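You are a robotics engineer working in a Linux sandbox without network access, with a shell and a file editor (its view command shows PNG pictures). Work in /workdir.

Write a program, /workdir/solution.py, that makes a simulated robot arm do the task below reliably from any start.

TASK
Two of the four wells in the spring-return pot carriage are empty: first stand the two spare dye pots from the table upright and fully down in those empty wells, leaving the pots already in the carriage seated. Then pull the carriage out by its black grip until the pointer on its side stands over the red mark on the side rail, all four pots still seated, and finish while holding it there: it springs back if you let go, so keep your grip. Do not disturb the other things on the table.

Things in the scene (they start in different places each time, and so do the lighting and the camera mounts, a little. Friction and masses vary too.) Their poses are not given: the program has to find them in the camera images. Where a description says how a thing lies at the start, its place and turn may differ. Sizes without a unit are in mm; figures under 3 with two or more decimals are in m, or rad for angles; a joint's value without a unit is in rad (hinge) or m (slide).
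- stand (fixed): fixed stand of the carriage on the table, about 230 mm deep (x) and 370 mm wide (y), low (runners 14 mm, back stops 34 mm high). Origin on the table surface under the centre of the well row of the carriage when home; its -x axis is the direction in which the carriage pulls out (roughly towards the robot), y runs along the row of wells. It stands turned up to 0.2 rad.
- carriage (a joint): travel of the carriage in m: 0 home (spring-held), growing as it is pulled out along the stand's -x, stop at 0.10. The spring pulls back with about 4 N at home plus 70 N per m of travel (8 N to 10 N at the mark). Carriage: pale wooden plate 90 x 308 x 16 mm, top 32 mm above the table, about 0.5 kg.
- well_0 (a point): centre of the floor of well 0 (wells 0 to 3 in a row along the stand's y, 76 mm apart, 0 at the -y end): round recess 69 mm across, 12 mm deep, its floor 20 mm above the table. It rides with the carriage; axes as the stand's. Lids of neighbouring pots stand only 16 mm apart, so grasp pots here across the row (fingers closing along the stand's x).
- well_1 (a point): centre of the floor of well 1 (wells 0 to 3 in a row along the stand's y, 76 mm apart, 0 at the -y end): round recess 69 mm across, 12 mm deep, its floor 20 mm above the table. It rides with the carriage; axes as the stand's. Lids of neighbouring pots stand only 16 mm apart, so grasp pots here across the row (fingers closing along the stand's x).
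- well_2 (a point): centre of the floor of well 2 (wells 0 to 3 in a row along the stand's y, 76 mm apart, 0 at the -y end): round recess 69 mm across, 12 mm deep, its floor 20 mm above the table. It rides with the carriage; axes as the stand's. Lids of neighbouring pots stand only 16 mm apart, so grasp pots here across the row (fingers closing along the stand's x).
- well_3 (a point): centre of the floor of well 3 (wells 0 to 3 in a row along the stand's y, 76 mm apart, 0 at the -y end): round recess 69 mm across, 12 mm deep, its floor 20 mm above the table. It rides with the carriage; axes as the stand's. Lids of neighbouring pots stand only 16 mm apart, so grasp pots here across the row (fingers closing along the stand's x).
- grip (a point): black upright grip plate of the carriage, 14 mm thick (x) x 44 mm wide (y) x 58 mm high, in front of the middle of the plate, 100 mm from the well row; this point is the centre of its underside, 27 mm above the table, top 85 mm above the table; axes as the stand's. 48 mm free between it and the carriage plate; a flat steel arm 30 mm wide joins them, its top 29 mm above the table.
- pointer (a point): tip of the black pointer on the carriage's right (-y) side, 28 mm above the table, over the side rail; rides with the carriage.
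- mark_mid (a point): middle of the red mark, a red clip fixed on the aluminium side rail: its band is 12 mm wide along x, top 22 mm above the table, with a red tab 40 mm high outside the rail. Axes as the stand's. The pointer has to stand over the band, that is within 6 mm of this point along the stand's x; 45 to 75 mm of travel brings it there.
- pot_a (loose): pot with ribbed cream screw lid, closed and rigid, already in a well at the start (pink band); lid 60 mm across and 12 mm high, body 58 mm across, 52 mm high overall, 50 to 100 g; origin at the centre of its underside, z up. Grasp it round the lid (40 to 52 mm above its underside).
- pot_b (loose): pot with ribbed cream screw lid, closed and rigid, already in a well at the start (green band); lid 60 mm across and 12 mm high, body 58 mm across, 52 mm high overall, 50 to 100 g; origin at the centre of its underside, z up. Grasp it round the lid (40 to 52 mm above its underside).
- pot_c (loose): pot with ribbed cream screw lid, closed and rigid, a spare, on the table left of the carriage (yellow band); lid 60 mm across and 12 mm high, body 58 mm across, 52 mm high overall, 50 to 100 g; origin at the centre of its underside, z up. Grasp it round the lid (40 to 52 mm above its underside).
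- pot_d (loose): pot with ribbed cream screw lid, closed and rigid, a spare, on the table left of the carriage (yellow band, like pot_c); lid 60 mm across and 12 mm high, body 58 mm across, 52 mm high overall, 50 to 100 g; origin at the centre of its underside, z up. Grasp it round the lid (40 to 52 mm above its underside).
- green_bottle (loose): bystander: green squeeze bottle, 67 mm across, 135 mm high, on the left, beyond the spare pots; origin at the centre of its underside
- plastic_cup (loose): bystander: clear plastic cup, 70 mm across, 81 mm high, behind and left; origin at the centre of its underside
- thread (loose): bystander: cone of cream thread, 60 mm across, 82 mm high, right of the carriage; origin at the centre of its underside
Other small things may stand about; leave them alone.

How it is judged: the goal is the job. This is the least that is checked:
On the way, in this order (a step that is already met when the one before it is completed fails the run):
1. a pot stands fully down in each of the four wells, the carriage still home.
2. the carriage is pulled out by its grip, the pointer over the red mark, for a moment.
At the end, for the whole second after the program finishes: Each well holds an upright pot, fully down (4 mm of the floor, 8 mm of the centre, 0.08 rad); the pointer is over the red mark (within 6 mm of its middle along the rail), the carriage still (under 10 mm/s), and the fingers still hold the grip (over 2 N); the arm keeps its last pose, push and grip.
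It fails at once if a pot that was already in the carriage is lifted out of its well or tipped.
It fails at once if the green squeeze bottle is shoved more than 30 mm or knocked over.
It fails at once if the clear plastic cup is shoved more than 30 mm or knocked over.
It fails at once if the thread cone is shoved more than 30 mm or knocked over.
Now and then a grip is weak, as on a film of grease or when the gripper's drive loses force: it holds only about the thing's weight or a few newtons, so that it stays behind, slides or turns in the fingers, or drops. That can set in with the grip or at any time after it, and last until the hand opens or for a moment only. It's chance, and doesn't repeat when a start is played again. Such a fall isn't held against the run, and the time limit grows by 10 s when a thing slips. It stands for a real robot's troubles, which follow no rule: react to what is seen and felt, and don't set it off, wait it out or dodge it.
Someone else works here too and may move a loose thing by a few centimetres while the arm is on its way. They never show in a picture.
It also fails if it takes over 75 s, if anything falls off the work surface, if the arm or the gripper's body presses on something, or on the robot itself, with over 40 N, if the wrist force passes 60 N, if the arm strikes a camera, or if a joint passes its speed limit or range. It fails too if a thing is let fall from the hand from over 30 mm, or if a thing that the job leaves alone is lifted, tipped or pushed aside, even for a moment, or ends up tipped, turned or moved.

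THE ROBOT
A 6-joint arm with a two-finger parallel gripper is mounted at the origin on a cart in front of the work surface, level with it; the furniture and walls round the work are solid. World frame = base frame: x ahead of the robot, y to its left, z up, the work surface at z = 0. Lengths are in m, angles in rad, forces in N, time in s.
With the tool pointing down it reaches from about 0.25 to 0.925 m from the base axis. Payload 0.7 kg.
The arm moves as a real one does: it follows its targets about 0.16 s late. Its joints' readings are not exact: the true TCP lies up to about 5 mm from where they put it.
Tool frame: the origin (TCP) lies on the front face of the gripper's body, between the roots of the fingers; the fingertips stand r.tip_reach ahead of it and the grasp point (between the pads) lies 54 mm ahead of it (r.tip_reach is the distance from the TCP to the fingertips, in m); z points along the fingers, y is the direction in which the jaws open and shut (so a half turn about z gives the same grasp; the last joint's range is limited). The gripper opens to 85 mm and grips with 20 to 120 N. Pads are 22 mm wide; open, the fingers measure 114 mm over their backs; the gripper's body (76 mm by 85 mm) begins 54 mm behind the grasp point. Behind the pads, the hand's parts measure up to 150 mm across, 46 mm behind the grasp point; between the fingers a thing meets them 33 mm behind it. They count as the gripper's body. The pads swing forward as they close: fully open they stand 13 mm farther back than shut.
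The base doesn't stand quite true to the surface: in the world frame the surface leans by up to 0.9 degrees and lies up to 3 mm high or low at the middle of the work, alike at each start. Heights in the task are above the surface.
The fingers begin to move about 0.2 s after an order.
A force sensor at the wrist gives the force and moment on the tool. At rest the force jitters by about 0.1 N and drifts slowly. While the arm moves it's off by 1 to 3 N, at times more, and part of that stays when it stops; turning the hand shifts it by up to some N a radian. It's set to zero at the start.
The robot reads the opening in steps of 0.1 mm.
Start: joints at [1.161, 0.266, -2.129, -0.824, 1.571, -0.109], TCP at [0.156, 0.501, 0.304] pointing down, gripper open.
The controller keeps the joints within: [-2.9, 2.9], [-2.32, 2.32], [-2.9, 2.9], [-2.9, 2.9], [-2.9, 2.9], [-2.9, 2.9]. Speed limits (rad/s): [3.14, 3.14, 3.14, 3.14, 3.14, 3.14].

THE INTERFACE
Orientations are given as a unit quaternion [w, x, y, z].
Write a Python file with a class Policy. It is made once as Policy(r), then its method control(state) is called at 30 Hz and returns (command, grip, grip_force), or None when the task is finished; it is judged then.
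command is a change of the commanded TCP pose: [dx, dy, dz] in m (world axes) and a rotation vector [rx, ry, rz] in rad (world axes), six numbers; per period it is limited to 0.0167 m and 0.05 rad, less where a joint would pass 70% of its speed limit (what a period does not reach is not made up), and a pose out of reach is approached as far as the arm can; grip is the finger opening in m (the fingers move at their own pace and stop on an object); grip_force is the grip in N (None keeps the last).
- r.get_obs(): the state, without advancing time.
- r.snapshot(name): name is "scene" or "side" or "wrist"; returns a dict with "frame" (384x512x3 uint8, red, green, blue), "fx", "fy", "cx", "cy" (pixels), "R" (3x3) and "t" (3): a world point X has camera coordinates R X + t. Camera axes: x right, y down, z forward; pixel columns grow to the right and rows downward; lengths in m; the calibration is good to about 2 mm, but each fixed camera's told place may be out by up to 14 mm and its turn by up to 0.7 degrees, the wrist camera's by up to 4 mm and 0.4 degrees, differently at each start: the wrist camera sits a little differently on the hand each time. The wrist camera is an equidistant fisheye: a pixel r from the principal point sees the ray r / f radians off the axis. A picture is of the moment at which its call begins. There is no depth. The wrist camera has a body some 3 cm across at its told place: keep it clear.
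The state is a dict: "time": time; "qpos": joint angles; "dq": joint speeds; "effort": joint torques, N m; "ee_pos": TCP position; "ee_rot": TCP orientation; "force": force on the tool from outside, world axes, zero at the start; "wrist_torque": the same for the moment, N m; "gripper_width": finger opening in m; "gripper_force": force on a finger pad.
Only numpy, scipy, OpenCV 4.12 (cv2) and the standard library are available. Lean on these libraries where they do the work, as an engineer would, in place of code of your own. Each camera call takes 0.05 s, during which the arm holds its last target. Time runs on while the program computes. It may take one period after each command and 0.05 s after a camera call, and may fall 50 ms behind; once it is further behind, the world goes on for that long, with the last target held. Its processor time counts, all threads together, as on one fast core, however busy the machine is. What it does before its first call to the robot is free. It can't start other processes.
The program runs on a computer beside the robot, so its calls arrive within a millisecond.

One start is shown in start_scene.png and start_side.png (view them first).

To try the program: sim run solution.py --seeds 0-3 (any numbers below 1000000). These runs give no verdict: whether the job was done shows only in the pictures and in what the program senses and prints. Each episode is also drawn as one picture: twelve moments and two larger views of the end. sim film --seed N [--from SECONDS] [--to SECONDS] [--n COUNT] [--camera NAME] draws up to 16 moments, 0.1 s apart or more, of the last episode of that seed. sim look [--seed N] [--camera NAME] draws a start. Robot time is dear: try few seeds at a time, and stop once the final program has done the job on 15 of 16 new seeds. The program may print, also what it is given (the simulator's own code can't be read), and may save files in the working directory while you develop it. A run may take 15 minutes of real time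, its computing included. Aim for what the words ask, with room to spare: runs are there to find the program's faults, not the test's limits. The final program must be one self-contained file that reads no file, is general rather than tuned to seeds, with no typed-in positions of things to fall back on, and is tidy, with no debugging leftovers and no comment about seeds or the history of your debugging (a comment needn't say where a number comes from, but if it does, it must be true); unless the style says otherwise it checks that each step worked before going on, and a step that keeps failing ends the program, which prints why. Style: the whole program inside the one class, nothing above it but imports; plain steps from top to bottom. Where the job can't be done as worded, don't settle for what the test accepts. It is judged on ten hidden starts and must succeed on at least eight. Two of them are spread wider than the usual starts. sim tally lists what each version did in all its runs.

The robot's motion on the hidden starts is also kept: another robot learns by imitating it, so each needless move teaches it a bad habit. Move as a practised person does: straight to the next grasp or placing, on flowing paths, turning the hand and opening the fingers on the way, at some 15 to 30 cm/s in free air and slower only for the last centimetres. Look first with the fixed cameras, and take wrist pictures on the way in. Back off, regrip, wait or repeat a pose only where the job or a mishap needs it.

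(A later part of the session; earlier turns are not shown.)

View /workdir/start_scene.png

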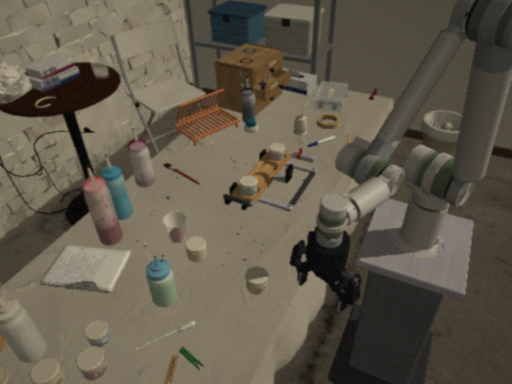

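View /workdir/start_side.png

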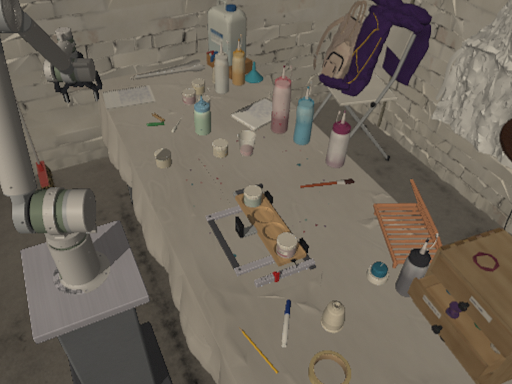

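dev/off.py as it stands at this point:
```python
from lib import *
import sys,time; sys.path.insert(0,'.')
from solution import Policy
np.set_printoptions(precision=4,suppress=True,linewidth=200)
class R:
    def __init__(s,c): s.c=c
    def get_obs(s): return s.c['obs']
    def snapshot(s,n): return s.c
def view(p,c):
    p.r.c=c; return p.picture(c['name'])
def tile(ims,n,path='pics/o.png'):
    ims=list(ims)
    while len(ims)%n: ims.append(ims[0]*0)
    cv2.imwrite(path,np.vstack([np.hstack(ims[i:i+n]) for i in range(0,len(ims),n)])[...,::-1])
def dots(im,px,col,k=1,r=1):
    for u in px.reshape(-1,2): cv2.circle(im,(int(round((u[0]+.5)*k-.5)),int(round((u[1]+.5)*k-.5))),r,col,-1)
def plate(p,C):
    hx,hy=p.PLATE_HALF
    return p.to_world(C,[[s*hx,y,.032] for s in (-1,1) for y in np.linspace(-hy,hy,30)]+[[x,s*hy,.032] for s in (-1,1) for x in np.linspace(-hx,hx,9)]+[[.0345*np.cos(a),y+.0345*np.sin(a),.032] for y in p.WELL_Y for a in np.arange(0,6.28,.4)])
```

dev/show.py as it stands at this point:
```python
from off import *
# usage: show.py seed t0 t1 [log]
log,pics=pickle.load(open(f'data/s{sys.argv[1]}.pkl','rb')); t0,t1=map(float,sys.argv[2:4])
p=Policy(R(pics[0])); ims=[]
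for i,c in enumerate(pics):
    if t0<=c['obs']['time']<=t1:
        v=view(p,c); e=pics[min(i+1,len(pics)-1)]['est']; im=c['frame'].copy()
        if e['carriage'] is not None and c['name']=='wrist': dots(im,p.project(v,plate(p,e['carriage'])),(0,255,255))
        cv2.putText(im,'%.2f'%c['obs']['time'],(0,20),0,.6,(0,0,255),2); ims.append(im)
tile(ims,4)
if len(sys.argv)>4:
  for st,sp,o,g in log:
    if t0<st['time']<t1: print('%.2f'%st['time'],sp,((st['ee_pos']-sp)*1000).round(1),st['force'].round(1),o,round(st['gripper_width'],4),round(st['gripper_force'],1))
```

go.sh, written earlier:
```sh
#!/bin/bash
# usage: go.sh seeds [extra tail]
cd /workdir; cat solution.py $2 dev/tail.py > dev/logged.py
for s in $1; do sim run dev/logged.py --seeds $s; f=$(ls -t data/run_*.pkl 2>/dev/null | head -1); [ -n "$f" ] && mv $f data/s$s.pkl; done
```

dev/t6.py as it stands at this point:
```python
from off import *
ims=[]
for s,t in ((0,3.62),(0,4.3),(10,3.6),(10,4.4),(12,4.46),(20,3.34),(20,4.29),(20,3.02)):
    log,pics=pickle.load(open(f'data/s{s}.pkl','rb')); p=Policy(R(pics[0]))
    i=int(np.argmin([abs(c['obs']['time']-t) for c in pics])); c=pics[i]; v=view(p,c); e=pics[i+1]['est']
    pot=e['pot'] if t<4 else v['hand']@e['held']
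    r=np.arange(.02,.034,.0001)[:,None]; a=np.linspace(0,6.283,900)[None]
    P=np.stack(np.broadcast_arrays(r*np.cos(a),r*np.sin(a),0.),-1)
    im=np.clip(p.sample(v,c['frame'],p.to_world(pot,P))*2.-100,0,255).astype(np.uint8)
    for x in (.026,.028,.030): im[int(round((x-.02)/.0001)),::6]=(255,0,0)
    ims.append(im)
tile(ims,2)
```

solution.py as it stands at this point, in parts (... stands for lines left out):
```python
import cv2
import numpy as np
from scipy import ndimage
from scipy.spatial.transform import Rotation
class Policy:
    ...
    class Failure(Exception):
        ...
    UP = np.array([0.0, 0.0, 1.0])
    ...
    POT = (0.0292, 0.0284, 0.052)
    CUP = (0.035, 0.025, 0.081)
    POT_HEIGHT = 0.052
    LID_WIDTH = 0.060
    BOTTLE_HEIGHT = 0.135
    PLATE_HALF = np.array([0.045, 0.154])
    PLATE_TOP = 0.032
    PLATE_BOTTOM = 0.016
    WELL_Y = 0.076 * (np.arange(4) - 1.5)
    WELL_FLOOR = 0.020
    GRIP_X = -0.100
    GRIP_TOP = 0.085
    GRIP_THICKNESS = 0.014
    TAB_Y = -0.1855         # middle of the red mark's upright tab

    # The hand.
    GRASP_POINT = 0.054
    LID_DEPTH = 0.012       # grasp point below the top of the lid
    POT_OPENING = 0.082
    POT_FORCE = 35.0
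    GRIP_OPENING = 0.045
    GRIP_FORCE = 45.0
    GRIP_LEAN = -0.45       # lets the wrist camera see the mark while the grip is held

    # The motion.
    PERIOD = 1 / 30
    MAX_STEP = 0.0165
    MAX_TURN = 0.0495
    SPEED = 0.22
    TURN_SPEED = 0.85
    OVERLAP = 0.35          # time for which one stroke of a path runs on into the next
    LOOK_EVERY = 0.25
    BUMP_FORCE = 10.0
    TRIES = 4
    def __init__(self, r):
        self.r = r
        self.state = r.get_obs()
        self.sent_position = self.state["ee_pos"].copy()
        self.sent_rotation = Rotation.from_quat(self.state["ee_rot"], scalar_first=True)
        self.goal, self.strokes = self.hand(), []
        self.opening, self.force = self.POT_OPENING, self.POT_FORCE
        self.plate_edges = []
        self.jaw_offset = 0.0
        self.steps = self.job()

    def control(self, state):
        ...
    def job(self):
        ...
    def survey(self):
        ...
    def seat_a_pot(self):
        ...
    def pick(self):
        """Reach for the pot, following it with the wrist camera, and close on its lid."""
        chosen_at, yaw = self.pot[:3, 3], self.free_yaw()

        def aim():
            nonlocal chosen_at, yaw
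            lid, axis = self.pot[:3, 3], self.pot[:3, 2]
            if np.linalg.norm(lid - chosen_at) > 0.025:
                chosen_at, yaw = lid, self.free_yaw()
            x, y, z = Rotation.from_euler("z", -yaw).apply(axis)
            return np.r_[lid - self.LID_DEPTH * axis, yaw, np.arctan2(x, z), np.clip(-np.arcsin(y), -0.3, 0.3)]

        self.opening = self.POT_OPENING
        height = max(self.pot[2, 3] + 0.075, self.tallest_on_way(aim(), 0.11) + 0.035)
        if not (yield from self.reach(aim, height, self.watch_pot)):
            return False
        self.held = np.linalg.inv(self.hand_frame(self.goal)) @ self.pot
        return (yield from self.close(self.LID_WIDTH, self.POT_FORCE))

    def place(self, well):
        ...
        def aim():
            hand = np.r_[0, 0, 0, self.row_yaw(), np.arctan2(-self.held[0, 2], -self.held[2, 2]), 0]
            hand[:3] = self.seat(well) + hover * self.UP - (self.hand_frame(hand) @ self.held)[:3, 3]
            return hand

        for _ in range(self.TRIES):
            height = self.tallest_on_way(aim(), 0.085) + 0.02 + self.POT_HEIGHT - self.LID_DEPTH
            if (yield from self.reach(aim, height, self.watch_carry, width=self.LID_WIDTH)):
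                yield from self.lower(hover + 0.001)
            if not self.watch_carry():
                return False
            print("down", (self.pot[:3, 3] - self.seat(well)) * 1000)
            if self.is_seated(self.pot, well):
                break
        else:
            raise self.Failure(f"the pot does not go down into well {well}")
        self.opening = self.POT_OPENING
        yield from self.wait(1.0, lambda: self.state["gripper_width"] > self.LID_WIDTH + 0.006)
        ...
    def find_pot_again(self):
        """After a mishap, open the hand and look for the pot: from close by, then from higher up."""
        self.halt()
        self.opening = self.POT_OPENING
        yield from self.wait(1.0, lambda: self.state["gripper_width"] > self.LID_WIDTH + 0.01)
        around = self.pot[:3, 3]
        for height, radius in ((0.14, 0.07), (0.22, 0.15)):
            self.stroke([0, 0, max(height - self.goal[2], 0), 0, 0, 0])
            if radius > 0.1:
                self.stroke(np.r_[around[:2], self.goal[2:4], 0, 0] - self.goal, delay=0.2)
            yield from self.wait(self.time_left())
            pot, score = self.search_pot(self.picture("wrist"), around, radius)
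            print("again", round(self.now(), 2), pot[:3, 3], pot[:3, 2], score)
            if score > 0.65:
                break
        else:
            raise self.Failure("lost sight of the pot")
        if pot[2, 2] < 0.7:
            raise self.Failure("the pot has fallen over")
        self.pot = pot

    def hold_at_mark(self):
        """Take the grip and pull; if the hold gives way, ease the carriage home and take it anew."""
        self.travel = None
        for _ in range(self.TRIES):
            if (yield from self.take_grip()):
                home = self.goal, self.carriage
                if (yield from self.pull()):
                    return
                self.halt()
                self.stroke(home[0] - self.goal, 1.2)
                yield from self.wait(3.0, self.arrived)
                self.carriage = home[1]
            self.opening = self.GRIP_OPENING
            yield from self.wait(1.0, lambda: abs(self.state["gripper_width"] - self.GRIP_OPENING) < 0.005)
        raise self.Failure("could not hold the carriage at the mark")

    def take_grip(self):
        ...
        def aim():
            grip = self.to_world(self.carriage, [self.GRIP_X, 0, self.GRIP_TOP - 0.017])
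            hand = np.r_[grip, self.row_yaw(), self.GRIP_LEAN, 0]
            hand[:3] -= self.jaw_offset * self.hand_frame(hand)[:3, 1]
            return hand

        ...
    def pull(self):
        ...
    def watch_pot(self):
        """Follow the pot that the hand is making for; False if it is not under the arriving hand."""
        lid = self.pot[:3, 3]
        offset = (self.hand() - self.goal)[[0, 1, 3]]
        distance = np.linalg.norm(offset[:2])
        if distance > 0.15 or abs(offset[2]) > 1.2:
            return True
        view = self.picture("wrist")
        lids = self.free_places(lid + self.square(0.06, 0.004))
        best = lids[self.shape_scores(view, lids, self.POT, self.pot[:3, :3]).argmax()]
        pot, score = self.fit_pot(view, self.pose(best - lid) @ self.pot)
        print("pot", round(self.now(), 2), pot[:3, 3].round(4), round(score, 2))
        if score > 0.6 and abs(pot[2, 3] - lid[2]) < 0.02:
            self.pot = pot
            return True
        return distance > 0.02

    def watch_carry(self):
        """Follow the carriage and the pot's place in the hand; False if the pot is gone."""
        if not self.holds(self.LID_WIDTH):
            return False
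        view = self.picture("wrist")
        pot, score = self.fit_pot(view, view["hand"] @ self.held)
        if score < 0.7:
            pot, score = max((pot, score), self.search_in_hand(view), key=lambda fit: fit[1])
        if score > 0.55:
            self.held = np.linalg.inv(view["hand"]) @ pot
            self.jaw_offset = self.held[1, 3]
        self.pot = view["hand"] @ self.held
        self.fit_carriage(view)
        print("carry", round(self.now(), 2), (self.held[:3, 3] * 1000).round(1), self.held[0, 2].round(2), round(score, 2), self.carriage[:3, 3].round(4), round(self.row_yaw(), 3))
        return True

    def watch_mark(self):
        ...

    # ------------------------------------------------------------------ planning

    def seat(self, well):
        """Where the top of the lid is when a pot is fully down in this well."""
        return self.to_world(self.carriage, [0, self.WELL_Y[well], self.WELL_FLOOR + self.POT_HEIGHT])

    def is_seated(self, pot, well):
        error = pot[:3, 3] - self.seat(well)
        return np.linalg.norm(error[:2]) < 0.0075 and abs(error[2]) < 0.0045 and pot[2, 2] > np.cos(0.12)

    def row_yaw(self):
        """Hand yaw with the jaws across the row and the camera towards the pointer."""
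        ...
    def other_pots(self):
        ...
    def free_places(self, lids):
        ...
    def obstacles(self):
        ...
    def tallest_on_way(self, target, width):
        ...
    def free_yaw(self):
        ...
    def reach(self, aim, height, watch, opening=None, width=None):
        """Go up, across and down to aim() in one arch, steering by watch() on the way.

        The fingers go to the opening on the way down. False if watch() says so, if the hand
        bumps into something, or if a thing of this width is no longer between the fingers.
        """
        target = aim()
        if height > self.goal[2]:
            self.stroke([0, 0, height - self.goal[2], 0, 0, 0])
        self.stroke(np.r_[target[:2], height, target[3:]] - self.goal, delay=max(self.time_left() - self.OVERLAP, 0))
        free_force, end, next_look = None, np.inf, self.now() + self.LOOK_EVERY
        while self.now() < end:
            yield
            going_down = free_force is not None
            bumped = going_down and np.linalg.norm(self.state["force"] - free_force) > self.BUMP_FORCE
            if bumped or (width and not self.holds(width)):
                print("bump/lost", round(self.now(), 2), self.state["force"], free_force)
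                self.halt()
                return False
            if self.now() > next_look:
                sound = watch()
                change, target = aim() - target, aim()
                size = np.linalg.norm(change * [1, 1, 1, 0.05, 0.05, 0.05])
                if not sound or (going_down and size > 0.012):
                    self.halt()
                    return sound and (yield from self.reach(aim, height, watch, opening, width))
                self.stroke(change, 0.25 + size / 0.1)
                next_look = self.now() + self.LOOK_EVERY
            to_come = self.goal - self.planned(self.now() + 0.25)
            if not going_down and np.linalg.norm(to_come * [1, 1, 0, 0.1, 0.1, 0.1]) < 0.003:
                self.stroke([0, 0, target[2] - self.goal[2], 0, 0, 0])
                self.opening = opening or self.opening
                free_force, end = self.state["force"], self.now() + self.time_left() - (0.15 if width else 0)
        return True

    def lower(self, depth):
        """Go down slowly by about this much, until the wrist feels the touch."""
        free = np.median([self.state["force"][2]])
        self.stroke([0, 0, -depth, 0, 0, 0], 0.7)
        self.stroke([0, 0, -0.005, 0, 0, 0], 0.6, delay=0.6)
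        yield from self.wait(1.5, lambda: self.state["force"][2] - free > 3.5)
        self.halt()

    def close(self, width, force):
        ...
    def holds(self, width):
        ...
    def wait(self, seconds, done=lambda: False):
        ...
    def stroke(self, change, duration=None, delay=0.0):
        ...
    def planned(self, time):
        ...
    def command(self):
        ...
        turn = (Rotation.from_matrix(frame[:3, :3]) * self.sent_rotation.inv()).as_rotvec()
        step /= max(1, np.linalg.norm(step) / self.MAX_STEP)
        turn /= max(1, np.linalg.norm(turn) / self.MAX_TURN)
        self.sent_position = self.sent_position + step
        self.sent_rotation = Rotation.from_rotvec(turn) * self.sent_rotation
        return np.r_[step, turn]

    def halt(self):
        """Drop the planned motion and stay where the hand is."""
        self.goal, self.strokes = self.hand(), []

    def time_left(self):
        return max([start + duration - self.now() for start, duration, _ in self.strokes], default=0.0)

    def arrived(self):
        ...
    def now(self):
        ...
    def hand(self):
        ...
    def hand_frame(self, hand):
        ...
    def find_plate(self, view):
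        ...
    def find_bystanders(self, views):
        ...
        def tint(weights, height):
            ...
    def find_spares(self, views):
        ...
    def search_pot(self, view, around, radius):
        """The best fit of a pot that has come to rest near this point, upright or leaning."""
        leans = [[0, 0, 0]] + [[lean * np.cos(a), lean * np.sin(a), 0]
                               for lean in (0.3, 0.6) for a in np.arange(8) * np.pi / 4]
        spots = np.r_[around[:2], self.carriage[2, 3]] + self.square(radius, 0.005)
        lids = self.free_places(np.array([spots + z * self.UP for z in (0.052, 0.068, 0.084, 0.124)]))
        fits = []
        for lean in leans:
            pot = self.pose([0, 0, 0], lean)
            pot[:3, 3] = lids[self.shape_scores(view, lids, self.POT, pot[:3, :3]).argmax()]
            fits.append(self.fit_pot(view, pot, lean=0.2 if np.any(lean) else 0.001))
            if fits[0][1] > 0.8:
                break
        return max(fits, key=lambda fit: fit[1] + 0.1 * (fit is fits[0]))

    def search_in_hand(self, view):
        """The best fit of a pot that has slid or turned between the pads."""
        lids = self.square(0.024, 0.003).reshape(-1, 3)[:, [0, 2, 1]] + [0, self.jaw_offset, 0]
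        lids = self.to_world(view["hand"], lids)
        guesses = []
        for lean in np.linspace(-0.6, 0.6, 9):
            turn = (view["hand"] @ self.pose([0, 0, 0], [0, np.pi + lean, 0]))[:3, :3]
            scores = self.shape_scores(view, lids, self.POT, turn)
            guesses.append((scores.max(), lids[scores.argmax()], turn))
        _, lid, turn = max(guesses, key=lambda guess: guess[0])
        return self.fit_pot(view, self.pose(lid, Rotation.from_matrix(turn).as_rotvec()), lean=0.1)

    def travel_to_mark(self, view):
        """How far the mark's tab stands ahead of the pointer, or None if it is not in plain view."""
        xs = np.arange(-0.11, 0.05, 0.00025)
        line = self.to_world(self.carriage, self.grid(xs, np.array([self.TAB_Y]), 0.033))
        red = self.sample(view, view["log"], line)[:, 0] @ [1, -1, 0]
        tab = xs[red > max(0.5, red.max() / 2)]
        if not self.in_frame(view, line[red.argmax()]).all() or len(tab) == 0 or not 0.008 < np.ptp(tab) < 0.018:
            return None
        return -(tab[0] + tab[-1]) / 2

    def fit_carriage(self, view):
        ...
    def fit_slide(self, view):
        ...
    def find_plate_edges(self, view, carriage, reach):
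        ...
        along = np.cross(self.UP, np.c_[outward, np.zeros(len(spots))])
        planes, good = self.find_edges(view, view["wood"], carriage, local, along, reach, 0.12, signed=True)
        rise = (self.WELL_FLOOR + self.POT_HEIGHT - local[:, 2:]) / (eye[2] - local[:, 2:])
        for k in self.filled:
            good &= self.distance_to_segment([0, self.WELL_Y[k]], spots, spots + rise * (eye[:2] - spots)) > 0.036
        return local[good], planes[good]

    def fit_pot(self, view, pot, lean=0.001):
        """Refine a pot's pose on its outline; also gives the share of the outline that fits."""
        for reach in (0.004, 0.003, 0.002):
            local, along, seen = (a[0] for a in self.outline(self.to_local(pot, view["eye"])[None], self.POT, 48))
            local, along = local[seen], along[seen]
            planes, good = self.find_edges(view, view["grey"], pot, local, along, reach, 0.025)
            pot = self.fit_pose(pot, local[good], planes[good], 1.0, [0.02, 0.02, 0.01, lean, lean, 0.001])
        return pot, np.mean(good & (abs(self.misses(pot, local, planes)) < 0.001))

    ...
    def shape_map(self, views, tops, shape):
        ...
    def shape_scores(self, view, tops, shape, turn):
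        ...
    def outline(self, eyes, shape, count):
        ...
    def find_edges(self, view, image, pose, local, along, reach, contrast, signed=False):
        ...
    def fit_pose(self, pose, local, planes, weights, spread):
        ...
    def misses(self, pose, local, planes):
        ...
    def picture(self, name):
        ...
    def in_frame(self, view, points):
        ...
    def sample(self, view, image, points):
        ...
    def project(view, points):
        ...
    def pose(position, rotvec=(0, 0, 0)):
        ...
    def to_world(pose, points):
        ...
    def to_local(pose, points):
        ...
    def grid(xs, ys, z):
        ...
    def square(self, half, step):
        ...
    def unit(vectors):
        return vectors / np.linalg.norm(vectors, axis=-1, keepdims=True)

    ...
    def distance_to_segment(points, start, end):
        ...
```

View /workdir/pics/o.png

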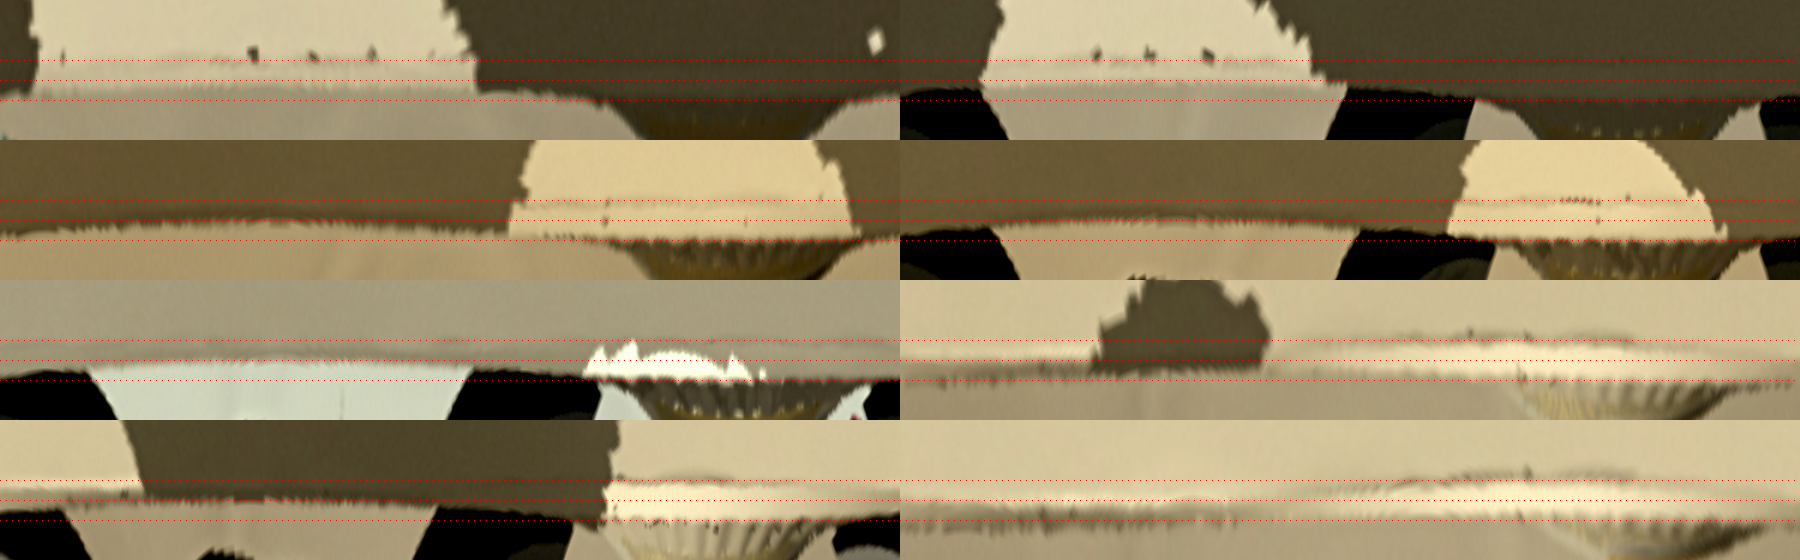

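```bash
cd /workdir; python3 - <<'E'
s=open('solution.py').read()
def rep(a,b,n=1):
    global s
    assert s.count(a)>=1,a
    s=s.replace(a,b)
a=s.index('    def search_in_hand'); b=s.index('    def travel_to_mark')
s=s[:a]+s[b:]
rep('''        pot, score = self.fit_pot(view, view["hand"] @ self.held)
        if score < 0.7:
            pot, score = max((pot, score), self.search_in_hand(view), key=lambda fit: fit[1])
        if score > 0.55:
            self.held = np.linalg.inv(view["hand"]) @ pot
            self.jaw_offset = self.held[1, 3]
        self.pot = view["hand"] @ self.held
''','''        pot, score = self.fit_pot(view, self.held_pot(view["hand"]))
        slides = np.mgrid[-0.002:0.003:0.002, -0.006:0.007:0.002, -0.024:0.02:0.002].reshape(3, -1).T
        slid, slid_score = self.match_pot(view, self.to_world(view["hand"], slides + [self.held[0], 0, 0]), pot)
        if slid_score > score + 0.1:
            pot, score = slid, slid_score
        if score > 0.5:
            self.held = self.to_local(view["hand"], pot[:3, 3])
        self.pot = self.held_pot(view["hand"])
''')
rep('''(self.held[:3, 3] * 1000).round(1), self.held[0, 2].round(2), round(score, 2),''','''(self.held * 1000).round(1), round(score, 2), round(self.state["gripper_force"]),''')
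rep('''        lids = self.free_places(lid + self.square(0.06, 0.004))
        best = lids[self.shape_scores(view, lids, self.POT, self.pot[:3, :3]).argmax()]
        pot, score = self.fit_pot(view, self.pose(best - lid) @ self.pot)
''','''        pot, score = self.match_pot(view, self.free_places(lid + self.square(0.06, 0.004)), self.pot)
''')
rep('''            pot = self.pose([0, 0, 0], lean)
            pot[:3, 3] = lids[self.shape_scores(view, lids, self.POT, pot[:3, :3]).argmax()]
            fits.append(self.fit_pot(view, pot, lean=0.2 if np.any(lean) else 0.001))
''','''            fits.append(self.match_pot(view, lids, self.pose([0, 0, 0], lean), 0.2 if np.any(lean) else 0.001))
''')
rep('''    def fit_pot(self, view, pot, lean=0.001):''','''    def match_pot(self, view, lids, like, lean=0.001):
        """Fit a pot, turned like this one, starting from the best of these lid positions."""
        best = lids[self.shape_scores(view, lids, self.POT, like[:3, :3]).argmax()]
        return self.fit_pot(view, self.pose(best - like[:3, 3]) @ like, lean)

    def fit_pot(self, view, pot, lean=0.001):''')
rep('for reach in (0.004, 0.003, 0.002):','for reach in (0.0025, 0.002, 0.0015):')
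rep('''        self.held = np.linalg.inv(self.hand_frame(self.goal)) @ self.pot
''','''        self.held = self.to_local(self.hand_frame(self.goal), self.pot[:3, 3])
''')
rep('''            hand = np.r_[0, 0, 0, self.row_yaw(), np.arctan2(-self.held[0, 2], -self.held[2, 2]), 0]
            hand[:3] = self.seat(well) + hover * self.UP - (self.hand_frame(hand) @ self.held)[:3, 3]
''','''            hand = np.r_[0, 0, 0, self.row_yaw(), 0, 0]
            hand[:3] = self.seat(well) + hover * self.UP - self.to_world(self.hand_frame(hand), self.held)
''')
rep('''    def is_seated(''','''    def held_pot(self, hand):
        return hand @ self.pose(self.held, [np.pi, 0, 0])

    def is_seated(''')
rep("hand[:3] -= self.jaw_offset * self.hand_frame(hand)[:3, 1]","hand[:3] -= self.held[1] * self.hand_frame(hand)[:3, 1]     # the lids showed where the jaws meet")
rep("        self.jaw_offset = 0.0\n","")
rep("abs(error[2]) < 0.0045","abs(error[2]) < 0.005")
rep("POT_FORCE = 35.0","POT_FORCE = 25.0")
rep("return vectors / np.linalg.norm(vectors, axis=-1, keepdims=True)","return vectors / (np.linalg.norm(vectors, axis=-1, keepdims=True) + 1e-9)")
rep('''free = np.median([self.state["force"][2]])''','''free = self.state["force"][2]''')
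# losing the pot needs no retreat
rep('''            going_down = free_force is not None
            bumped = going_down and np.linalg.norm(self.state["force"] - free_force) > self.BUMP_FORCE
            if bumped or (width and not self.holds(width)):
                print("bump/lost", round(self.now(), 2), self.state["force"], free_force)
                self.halt()
                return False
''','''            going_down = free_force is not None
            if going_down and np.linalg.norm(self.state["force"] - free_force) > self.BUMP_FORCE:
                print("bump", round(self.now(), 2), self.state["force"], free_force)
                self.halt()
                return False
            if width and not self.holds(width):
                print("lost", round(self.now(), 2))
                self.brake()
                return False
''')
rep('''                if not sound or (going_down and size > 0.012):
                    self.halt()''','''                if not sound or (going_down and size > 0.012):
                    print("replan", sound, size)
                    self.brake()''')
rep('''    def halt(self):
        """Drop the planned motion and stay where the hand is."""''','''    def brake(self):
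        """Drop the planned motion and let the arm run out."""
        self.goal, self.strokes = self.planned(self.now()), []

    def halt(self):
        """Drop the planned motion and hold the hand where it is, so that it presses no further."""''')
rep('''        self.halt()
        self.opening = self.POT_OPENING
        yield from self.wait(1.0, lambda: self.state["gripper_width"] > self.LID_WIDTH + 0.01)
''','''        self.opening = self.POT_OPENING
        yield from self.wait(0.6, lambda: not self.holds(self.LID_WIDTH))
''')
open('solution.py','w').write(s)
E
cat > dev/t7.py <<'E'
from off import *
for s,t0,t1 in ((20,4.2,9),(12,15,18.3),(10,4.3,7.7),(0,4.3,7)):
    log,pics=pickle.load(open(f'data/s{s}.pkl','rb')); p=Policy(R(pics[0])); p.fit_carriage=lambda v:None; p.holds=lambda w:True
    p.held=np.array([0,0,-.012]); print(s)
    for c in pics:
        if t0<c['obs']['time']<t1:
            p.r.c=c; p.carriage=c['est']['carriage']; t=time.process_time(); p.watch_carry()
    print(time.process_time()-t)
E
python3 dev/t7.py | cut -c1-50
```

```text
20
carry 4.29 [  1.1   0.1 -12.1] 0.82 0 [ 0.578 -0.0
carry 4.61 [  1.1   0.2 -12.1] 0.82 0 [ 0.578 -0.0
carry 4.92 [  0.7   0.2 -11.4] 0.86 0 [ 0.578 -0.0
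carry 5.24 [  0.7   0.2 -11.3] 0.86 0 [ 0.578 -0.0
carry 5.56 [  0.7   0.3 -11.2] 0.87 0 [ 0.5802 -0.
carry 5.88 [  0.5   0.6 -10.3] 0.88 0 [ 0.577  -0.
carry 6.19 [-0.4  1.3 -9.4] 0.75 0 [ 0.578  -0.034
carry 6.51 [ 0.2  0.7 -9.8] 0.94 0 [ 0.5781 -0.033
carry 6.83 [  0.3   0.7 -10.1] 0.84 0 [ 0.5779 -0.
carry 7.14 [  1.    0.3 -11. ] 0.92 0 [ 0.5779 -0.
carry 7.72 [  1.1   0.3 -11.6] 0.94 0 [ 0.5779 -0.
carry 7.91 [  1.    0.6 -11.5] 0.94 0 [ 0.5781 -0.
carry 8.22 [  1.3   0.2 -11.8] 0.95 0 [ 0.5783 -0.
carry 8.91 [  0.    0.6 -10.6] 0.86 0 [ 0.5786 -0.
0.014842690000000047
12
carry 15.29 [-0.4 -0.2 -9.6] 0.96 0 [0.5521 0.1283
carry 15.61 [-0.5 -0.2 -9.8] 0.99 0 [0.5521 0.1283
carry 15.93 [-0.6 -0.5 -9.9] 0.95 0 [ 0.5521  0.12
carry 16.24 [-0.3 -0.5 -9.9] 0.92 0 [ 0.5522  0.12
carry 16.56 [  0.2  -0.3 -10.3] 0.89 0 [ 0.5525  0
carry 16.88 [  1.4  -0.8 -12. ] 0.71 0 [ 0.5522  0
carry 18.26 [ -0.4  -0.2 -16.7] 0.87 0 [ 0.5522  0
0.014508919999999925
10
carry 4.39 [  0.1  -2.6 -10.1] 0.99 0 [ 0.614 -0.0
carry 4.71 [ 0.1 -2.6 -9.9] 0.99 0 [ 0.614 -0.068 
carry 5.03 [  0.1  -2.6 -10.1] 0.99 0 [ 0.614 -0.0
carry 5.34 [ 0.1 -2.6 -9.9] 0.99 0 [ 0.614 -0.068 
carry 5.66 [  0.1  -2.6 -10. ] 0.99 0 [ 0.6163 -0.
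carry 5.97 [  0.2  -2.6 -10. ] 0.98 0 [ 0.6173 -0.
carry 6.29 [  0.2  -2.5 -10. ] 0.95 0 [ 0.6181 -0.
carry 6.61 [  0.4  -2.4 -10.4] 0.86 0 [ 0.6178 -0.
carry 7.62 [ -0.1  -2.5 -10.1] 0.9 0 [ 0.6181 -0.0
0.01164756999999983
0
carry 4.31 [ 0.2  1.2 -8.6] 0.92 0 [ 0.54 -0.09  0
carry 4.62 [ 0.2  1.2 -8.5] 0.93 0 [ 0.54 -0.09  0
carry 4.94 [ 0.1  1.1 -8.4] 0.92 0 [ 0.54 -0.09  0
carry 5.26 [ 0.1  1.2 -8.4] 0.92 0 [ 0.54 -0.09  0
carry 5.58 [ 0.1  1.1 -8.5] 0.93 0 [ 0.5528 -0.091
carry 5.89 [ 0.4  1.2 -8.7] 0.9 0 [ 0.5519 -0.0904
carry 6.21 [ 0.5  1.2 -8.9] 0.93 0 [ 0.5523 -0.089
carry 6.53 [ 0.4  1.1 -9. ] 0.9 0 [ 0.5529 -0.089 
carry 6.84 [ 0.6  1.1 -9.3] 0.98 0 [ 0.5532 -0.087
0.012119950000000212
```

```bash
cd /workdir; time dev/go.sh "20 1 2 5 11" > data/out1.txt; grep -v -E "^    (pot|carry|mark) " data/out1.txt; awk '/^    pot/{if($NF<0.75)print}' data/out1.txt; grep carry data/out1.txt | sed 's/.*\] \([01]\.[0-9]*\) \([0-9]*\) \[.*/\1 \2/' | awk '{printf "%s/%s ",$1,$2}'
```

```text
seed 20: ran (19.53 s, 0.43 s of it while the program computed)
  peaks (forces smoothed over 0.04 s; joint_speed as a share of its limit): {'wrist_N': 16.34, 'joint_speed': 0.43}; upsets: ['pot_c was moved 26 mm at 1.9 s']
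  printed:
    down [ 0.3175 -0.525   1.4357]
    seated [ 0.8385 -0.6695  1.0609] 0.9156626506024096
    down [-0.4658 -0.5418  0.3417]
    seated [ 0.3482 -0.2965  0.0394] 0.9397590361445783
    to go 0.0009999999999999037 [ 8.9015 -8.2529 -0.3028] 46.17736458778381
seed 20 drawn, picture: /workdir/pics/film_9_20.png
1 run
seed 1: ran (20.29 s, 0.39 s of it while the program computed)
  peaks (forces smoothed over 0.04 s; joint_speed as a share of its limit): {'wrist_N': 17.7, 'joint_speed': 0.38}
  printed:
    down [-0.1685  0.7489  0.7194]
    seated [0.7017 0.4681 0.5227] 0.8795180722891566
    down [-0.0914  1.1307  0.3824]
    seated [1.0683 0.9526 0.3899] 0.9518072289156626
    to go 0.0016249999999999043 [ 9.3245 -4.1081  2.7458] 48.072940707206726
seed 1 drawn, picture: /workdir/pics/film_10_1.png
1 run
seed 2: ran (18.18 s, 0.43 s of it while the program computed)
  peaks (forces smoothed over 0.04 s; joint_speed as a share of its limit): {'wrist_N': 18.76, 'joint_speed': 0.38}; upsets: ['pot_c was moved 19 mm at 3.4 s']
  printed:
    down [0.9389 2.2274 0.1925]
    seated [1.1554 0.6389 1.5589] 0.7349397590361446
    down [-0.11   -1.2518  1.9834]
    seated [ 0.6738 -1.9046  2.4589] 0.7951807228915663
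    to go 0.0004999999999999033 [10.3642  4.0279  2.7295] 50.5376797914505
seed 2 drawn, picture: /workdir/pics/film_11_2.png
1 run
seed 5: ran (19.02 s, 0.42 s of it while the program computed)
  peaks (forces smoothed over 0.04 s; joint_speed as a share of its limit): {'wrist_N': 16.74, 'joint_speed': 0.32}
  printed:
    down [-0.1066 -0.5883  1.2182]
    seated [ 0.6151 -0.4604  0.727 ] 0.8674698795180723
    down [ 0.0879 -0.2331  1.0715]
    seated [ 0.8472 -0.1138  0.4345] 0.8795180722891566
    to go 0.001249999999999904 [ 8.5168 -1.1388  5.015 ] 46.6941636800766
seed 5 drawn, picture: /workdir/pics/film_12_5.png
1 run
seed 11: ran (19.12 s, 0.44 s of it while the program computed)
  peaks (forces smoothed over 0.04 s; joint_speed as a share of its limit): {'wrist_N': 11.97, 'joint_speed': 0.32}
  printed:
    down [ 0.0734 -0.5147  0.7084]
    seated [ 0.9058 -0.2525  0.3895] 0.7469879518072289
    down [ 0.2066 -1.2441  1.9237]
    seated [ 0.8897 -1.5905  2.085 ] 0.8554216867469879
    to go 0.0006249999999999034 [ 6.4093 -6.6475  0.8068] 47.84261405467987
seed 11 drawn, picture: /workdir/pics/film_13_11.png
1 run
    pot 10.54 [0.6218 0.3458 0.0464] 0.72
0.82/27 0.82/27 0.84/27 0.86/27 0.83/27 0.86/27 0.81/27 0.93/27 0.9/27 0.94/27 0.93/28 0.87/27 0.92/27 0.9/27 0.9/27 0.93/27 0.86/27 0.94/27 0.95/28 0.99/27 1.0/27 1.0/27 0.98/27 0.96/27 0.96/27 0.98/27 0.94/27 0.95/27 0.83/27 0.82/27 0.92/28 0.99/27 0.99/27 0.99/27 0.99/27 0.99/27 0.93/27 0.89/27 0.73/27 0.96/28 0.94/27 0.93/27 0.95/27 0.96/27 0.95/27 0.94/27 0.93/27 0.94/27 0.71/28 0.95/27 0.95/27 0.94/27 0.95/27 0.89/28 0.94/27 0.92/27 0.87/27 0.95/27 0.88/27 0.9/27 0.89/27 0.88/27 0.9/28 0.93/27 0.94/27 0.94/27 0.95/27 0.87/27 0.89/27 0.84/27 0.92/27 0.93/27 0.94/27 0.95/27 0.92/27 0.94/27 0.92/27 0.89/27 0.96/27 0.81/28 0.99/27 0.99/27 0.99/27 0.99/27 0.99/27 0.98/27 0.96/27 0.88/28 

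real	3m6.716s
user	0m0.160s
sys	0m0.037s
```

```bash
cd /workdir; awk '/^seed 2: /,/^seed 2 drawn/' data/out1.txt | head -24; python3 dev/show.py 2 2.8 4.7 l | awk 'NR%2==0'; cp pics/o.png pics/o1.png; cat > dev/prof.py <<'E'
from off import *
from scipy.spatial.transform import Rotation as Rot
ims=[]
for s in sys.argv[1:]:
    log,pics=pickle.load(open(f'data/s{s}.pkl','rb'))
    t=np.array([l[0]['time'] for l in log]); P=np.array([l[0]['ee_pos']+Rot.from_quat(l[0]['ee_rot'],scalar_first=True).apply([0,0,.054]) for l in log])
    v=np.linalg.norm(np.diff(P,axis=0),axis=1)/np.diff(t); im=np.full((320,1800,3),255,np.uint8); k=1800/max(20,t[-1])
    for y in (.1,.2,.3): cv2.line(im,(0,int(310-y*800)),(1800,int(310-y*800)),(200,200,200))
    for x in range(int(t[-1])+1): cv2.putText(im,str(x),(int(x*k),318),0,.4,(0,0,0))
    for y,c in ((np.r_[0,v],(255,0,0)),(P[:,2],(0,0,255)),(np.array([l[0]['gripper_width'] for l in log]),(0,160,0)),(np.array([np.linalg.norm(l[0]['force']) for l in log])/200,(150,150,0))):
        cv2.polylines(im,[np.c_[t*k,310-y*800].astype(np.int32)],False,c,1,cv2.LINE_AA)
    cv2.putText(im,s,(5,20),0,.7,(0,0,0)); ims.append(im)
tile(ims,1)
E
python3 dev/prof.py 1 2 5 12
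```

View /workdir/pics/o1.png

View /workdir/pics/o.png

```text
seed 2: ran (18.18 s, 0.43 s of it while the program computed)
  peaks (forces smoothed over 0.04 s; joint_speed as a share of its limit): {'wrist_N': 18.76, 'joint_speed': 0.38}; upsets: ['pot_c was moved 19 mm at 3.4 s']
  printed:
    pot 2.45 [0.4664 0.3324 0.0416] 1.0
    pot 2.77 [0.4659 0.3356 0.0421] 0.96
    pot 3.08 [0.4658 0.3363 0.0353] 0.87
    pot 3.4 [0.4667 0.3388 0.042 ] 0.9
    pot 3.72 [0.469  0.3393 0.0413] 0.89
    carry 4.5 [  1.8   0.5 -17.2] 0.94 27 [ 0.544 -0.018  0.   ] -1.731
    carry 4.82 [  1.8   0.5 -17.2] 0.93 27 [ 0.544 -0.018  0.   ] -1.731
    carry 5.13 [  1.8   0.5 -17.2] 0.95 27 [ 0.544 -0.018  0.   ] -1.731
    carry 5.45 [  1.7   0.5 -17.1] 0.96 27 [ 0.544 -0.018  0.   ] -1.731
    carry 5.77 [  1.7   0.5 -17.1] 0.95 27 [ 0.5424 -0.0398 -0.0031] -1.737
    carry 6.08 [  2.    0.4 -17.6] 0.94 27 [ 0.5419 -0.0426 -0.0032] -1.738
    carry 6.4 [  2.    0.4 -17.4] 0.93 27 [ 0.5421 -0.0428 -0.0029] -1.737
    carry 6.72 [  2.2   0.3 -17.9] 0.94 27 [ 0.5417 -0.0463 -0.003 ] -1.737
    carry 7.7 [  0.2   0.1 -16. ] 0.71 28 [ 0.542  -0.0466 -0.0035] -1.736
    down [0.9389 2.2274 0.1925]
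    seated [1.1554 0.6389 1.5589] 0.7349397590361446
    pot 9.4 [0.583  0.2025 0.045 ] 0.9
    pot 9.72 [0.5825 0.1999 0.0473] 0.99
    pot 10.03 [0.5827 0.1993 0.0475] 1.0
    carry 10.95 [ -0.1   0.6 -11.6] 0.95 27 [ 0.5417 -0.0486 -0.0031] -1.737
    carry 11.27 [ -0.2   0.6 -11.6] 0.95 27 [ 0.5416 -0.049  -0.0029] -1.736
2.87 [0.4378 0.3498 0.1832] [-20.8  21.2  15.8] [-1.9  0.6  0.3] 0.082 0.0819 0.0
2.93 [0.4432 0.3459 0.1801] [-18.1  17.8  14.8] [-1.2  1.  -0.1] 0.082 0.0819 0.0
3.00 [0.4485 0.3435 0.1778] [-16.3  13.3  12.6] [-0.3 -0.6  0.4] 0.082 0.0819 0.0
3.12 [0.4564 0.34   0.1721] [-15.7   7.1  10.7] [-0.5 -0.2 -0.4] 0.082 0.0819 0.0
3.18 [0.4598 0.3387 0.1632] [-15.3   5.3  16.7] [-1.1 -0.4  0.2] 0.082 0.0819 0.0
3.25 [0.4625 0.3377 0.1511] [-12.8   4.1  25.8] [-1.4 -0.2  0.7] 0.082 0.0819 0.0
3.32 [0.4644 0.337  0.1373] [-9.9  3.1 33.8] [-0.3 -0.7  0.9] 0.082 0.0819 0.0
3.43 [0.4659 0.3366 0.1145] [-5.9  1.1 39.3] [-0.8  0.8 -0.3] 0.082 0.0819 0.0
3.50 [0.4661 0.3373 0.1038] [-4.3 -0.2 39.2] [-1.1  0.3  1.1] 0.082 0.0819 0.0
3.57 [0.4664 0.3381 0.0953] [-3.  -1.2 34.8] [-0.7  0.8  0.3] 0.082 0.0819 0.0
3.63 [0.4666 0.3387 0.089 ] [-2.7 -1.9 27.8] [-1.1 -0.3 -0.3] 0.082 0.0819 0.0
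3.75 [0.467  0.3389 0.0839] [-2.6 -1.8 15.4] [-1.3  0.4 -0.2] 0.082 0.0819 0.0
3.82 [0.4678 0.3391 0.0837] [-2.7 -1.6  9.7] [-1.2  0.5  0.2] 0.0 0.0819 0.0
3.88 [0.4686 0.3392 0.0834] [-2.6 -1.2  5.8] [-1.2  0.6  0.1] 0.0 0.0819 0.0
3.95 [0.469  0.3393 0.0833] [-2.3 -0.8  3.3] [-0.8  0.4 -0. ] 0.0 0.0819 0.0
4.02 [0.469  0.3393 0.0833] [-1.4 -0.3  2.2] [-0.9  0.3 -0.5] 0.0 0.0785 0.0
4.08 [0.469  0.3393 0.0833] [-0.7  0.1  1.7] [-0.7 -0.1 -0. ] 0.0 0.0695 0.0
4.15 [0.469  0.3393 0.0833] [-0.3  0.4  1.5] [-3.   0.2  3.2] 0.0 0.0601 3.3
4.22 [0.469  0.3393 0.0851] [ 0.1  0.6 -0.2] [-1.6 -0.   3.2] 0.0 0.0595 26.9
4.28 [0.469  0.3393 0.0905] [ 0.2  0.6 -5.6] [-1.7 -0.1  3.6] 0.0 0.0595 26.9
4.35 [0.469  0.3393 0.0992] [  0.2   0.6 -14.3] [-0.7  0.4  4.4] 0.0 0.0595 26.9
4.42 [0.469  0.3393 0.1106] [ -0.6   0.2 -25.1] [-1.4 -0.2 -1.9] 0.0 0.0595 27.1
4.53 [0.4691 0.3395 0.134 ] [ -0.2   0.3 -36.6] [-1.9  0.3 -0.3] 0.0 0.0595 27.1
4.60 [0.4694 0.3399 0.1472] [ -0.2  -0.1 -39.9] [-0.7  0.2 -1.4] 0.0 0.0595 27.1
4.67 [0.4697 0.3402 0.1596] [ -0.7  -0.4 -39.4] [-0.4  0.5 -0.1] 0.0 0.0595 27.1
```

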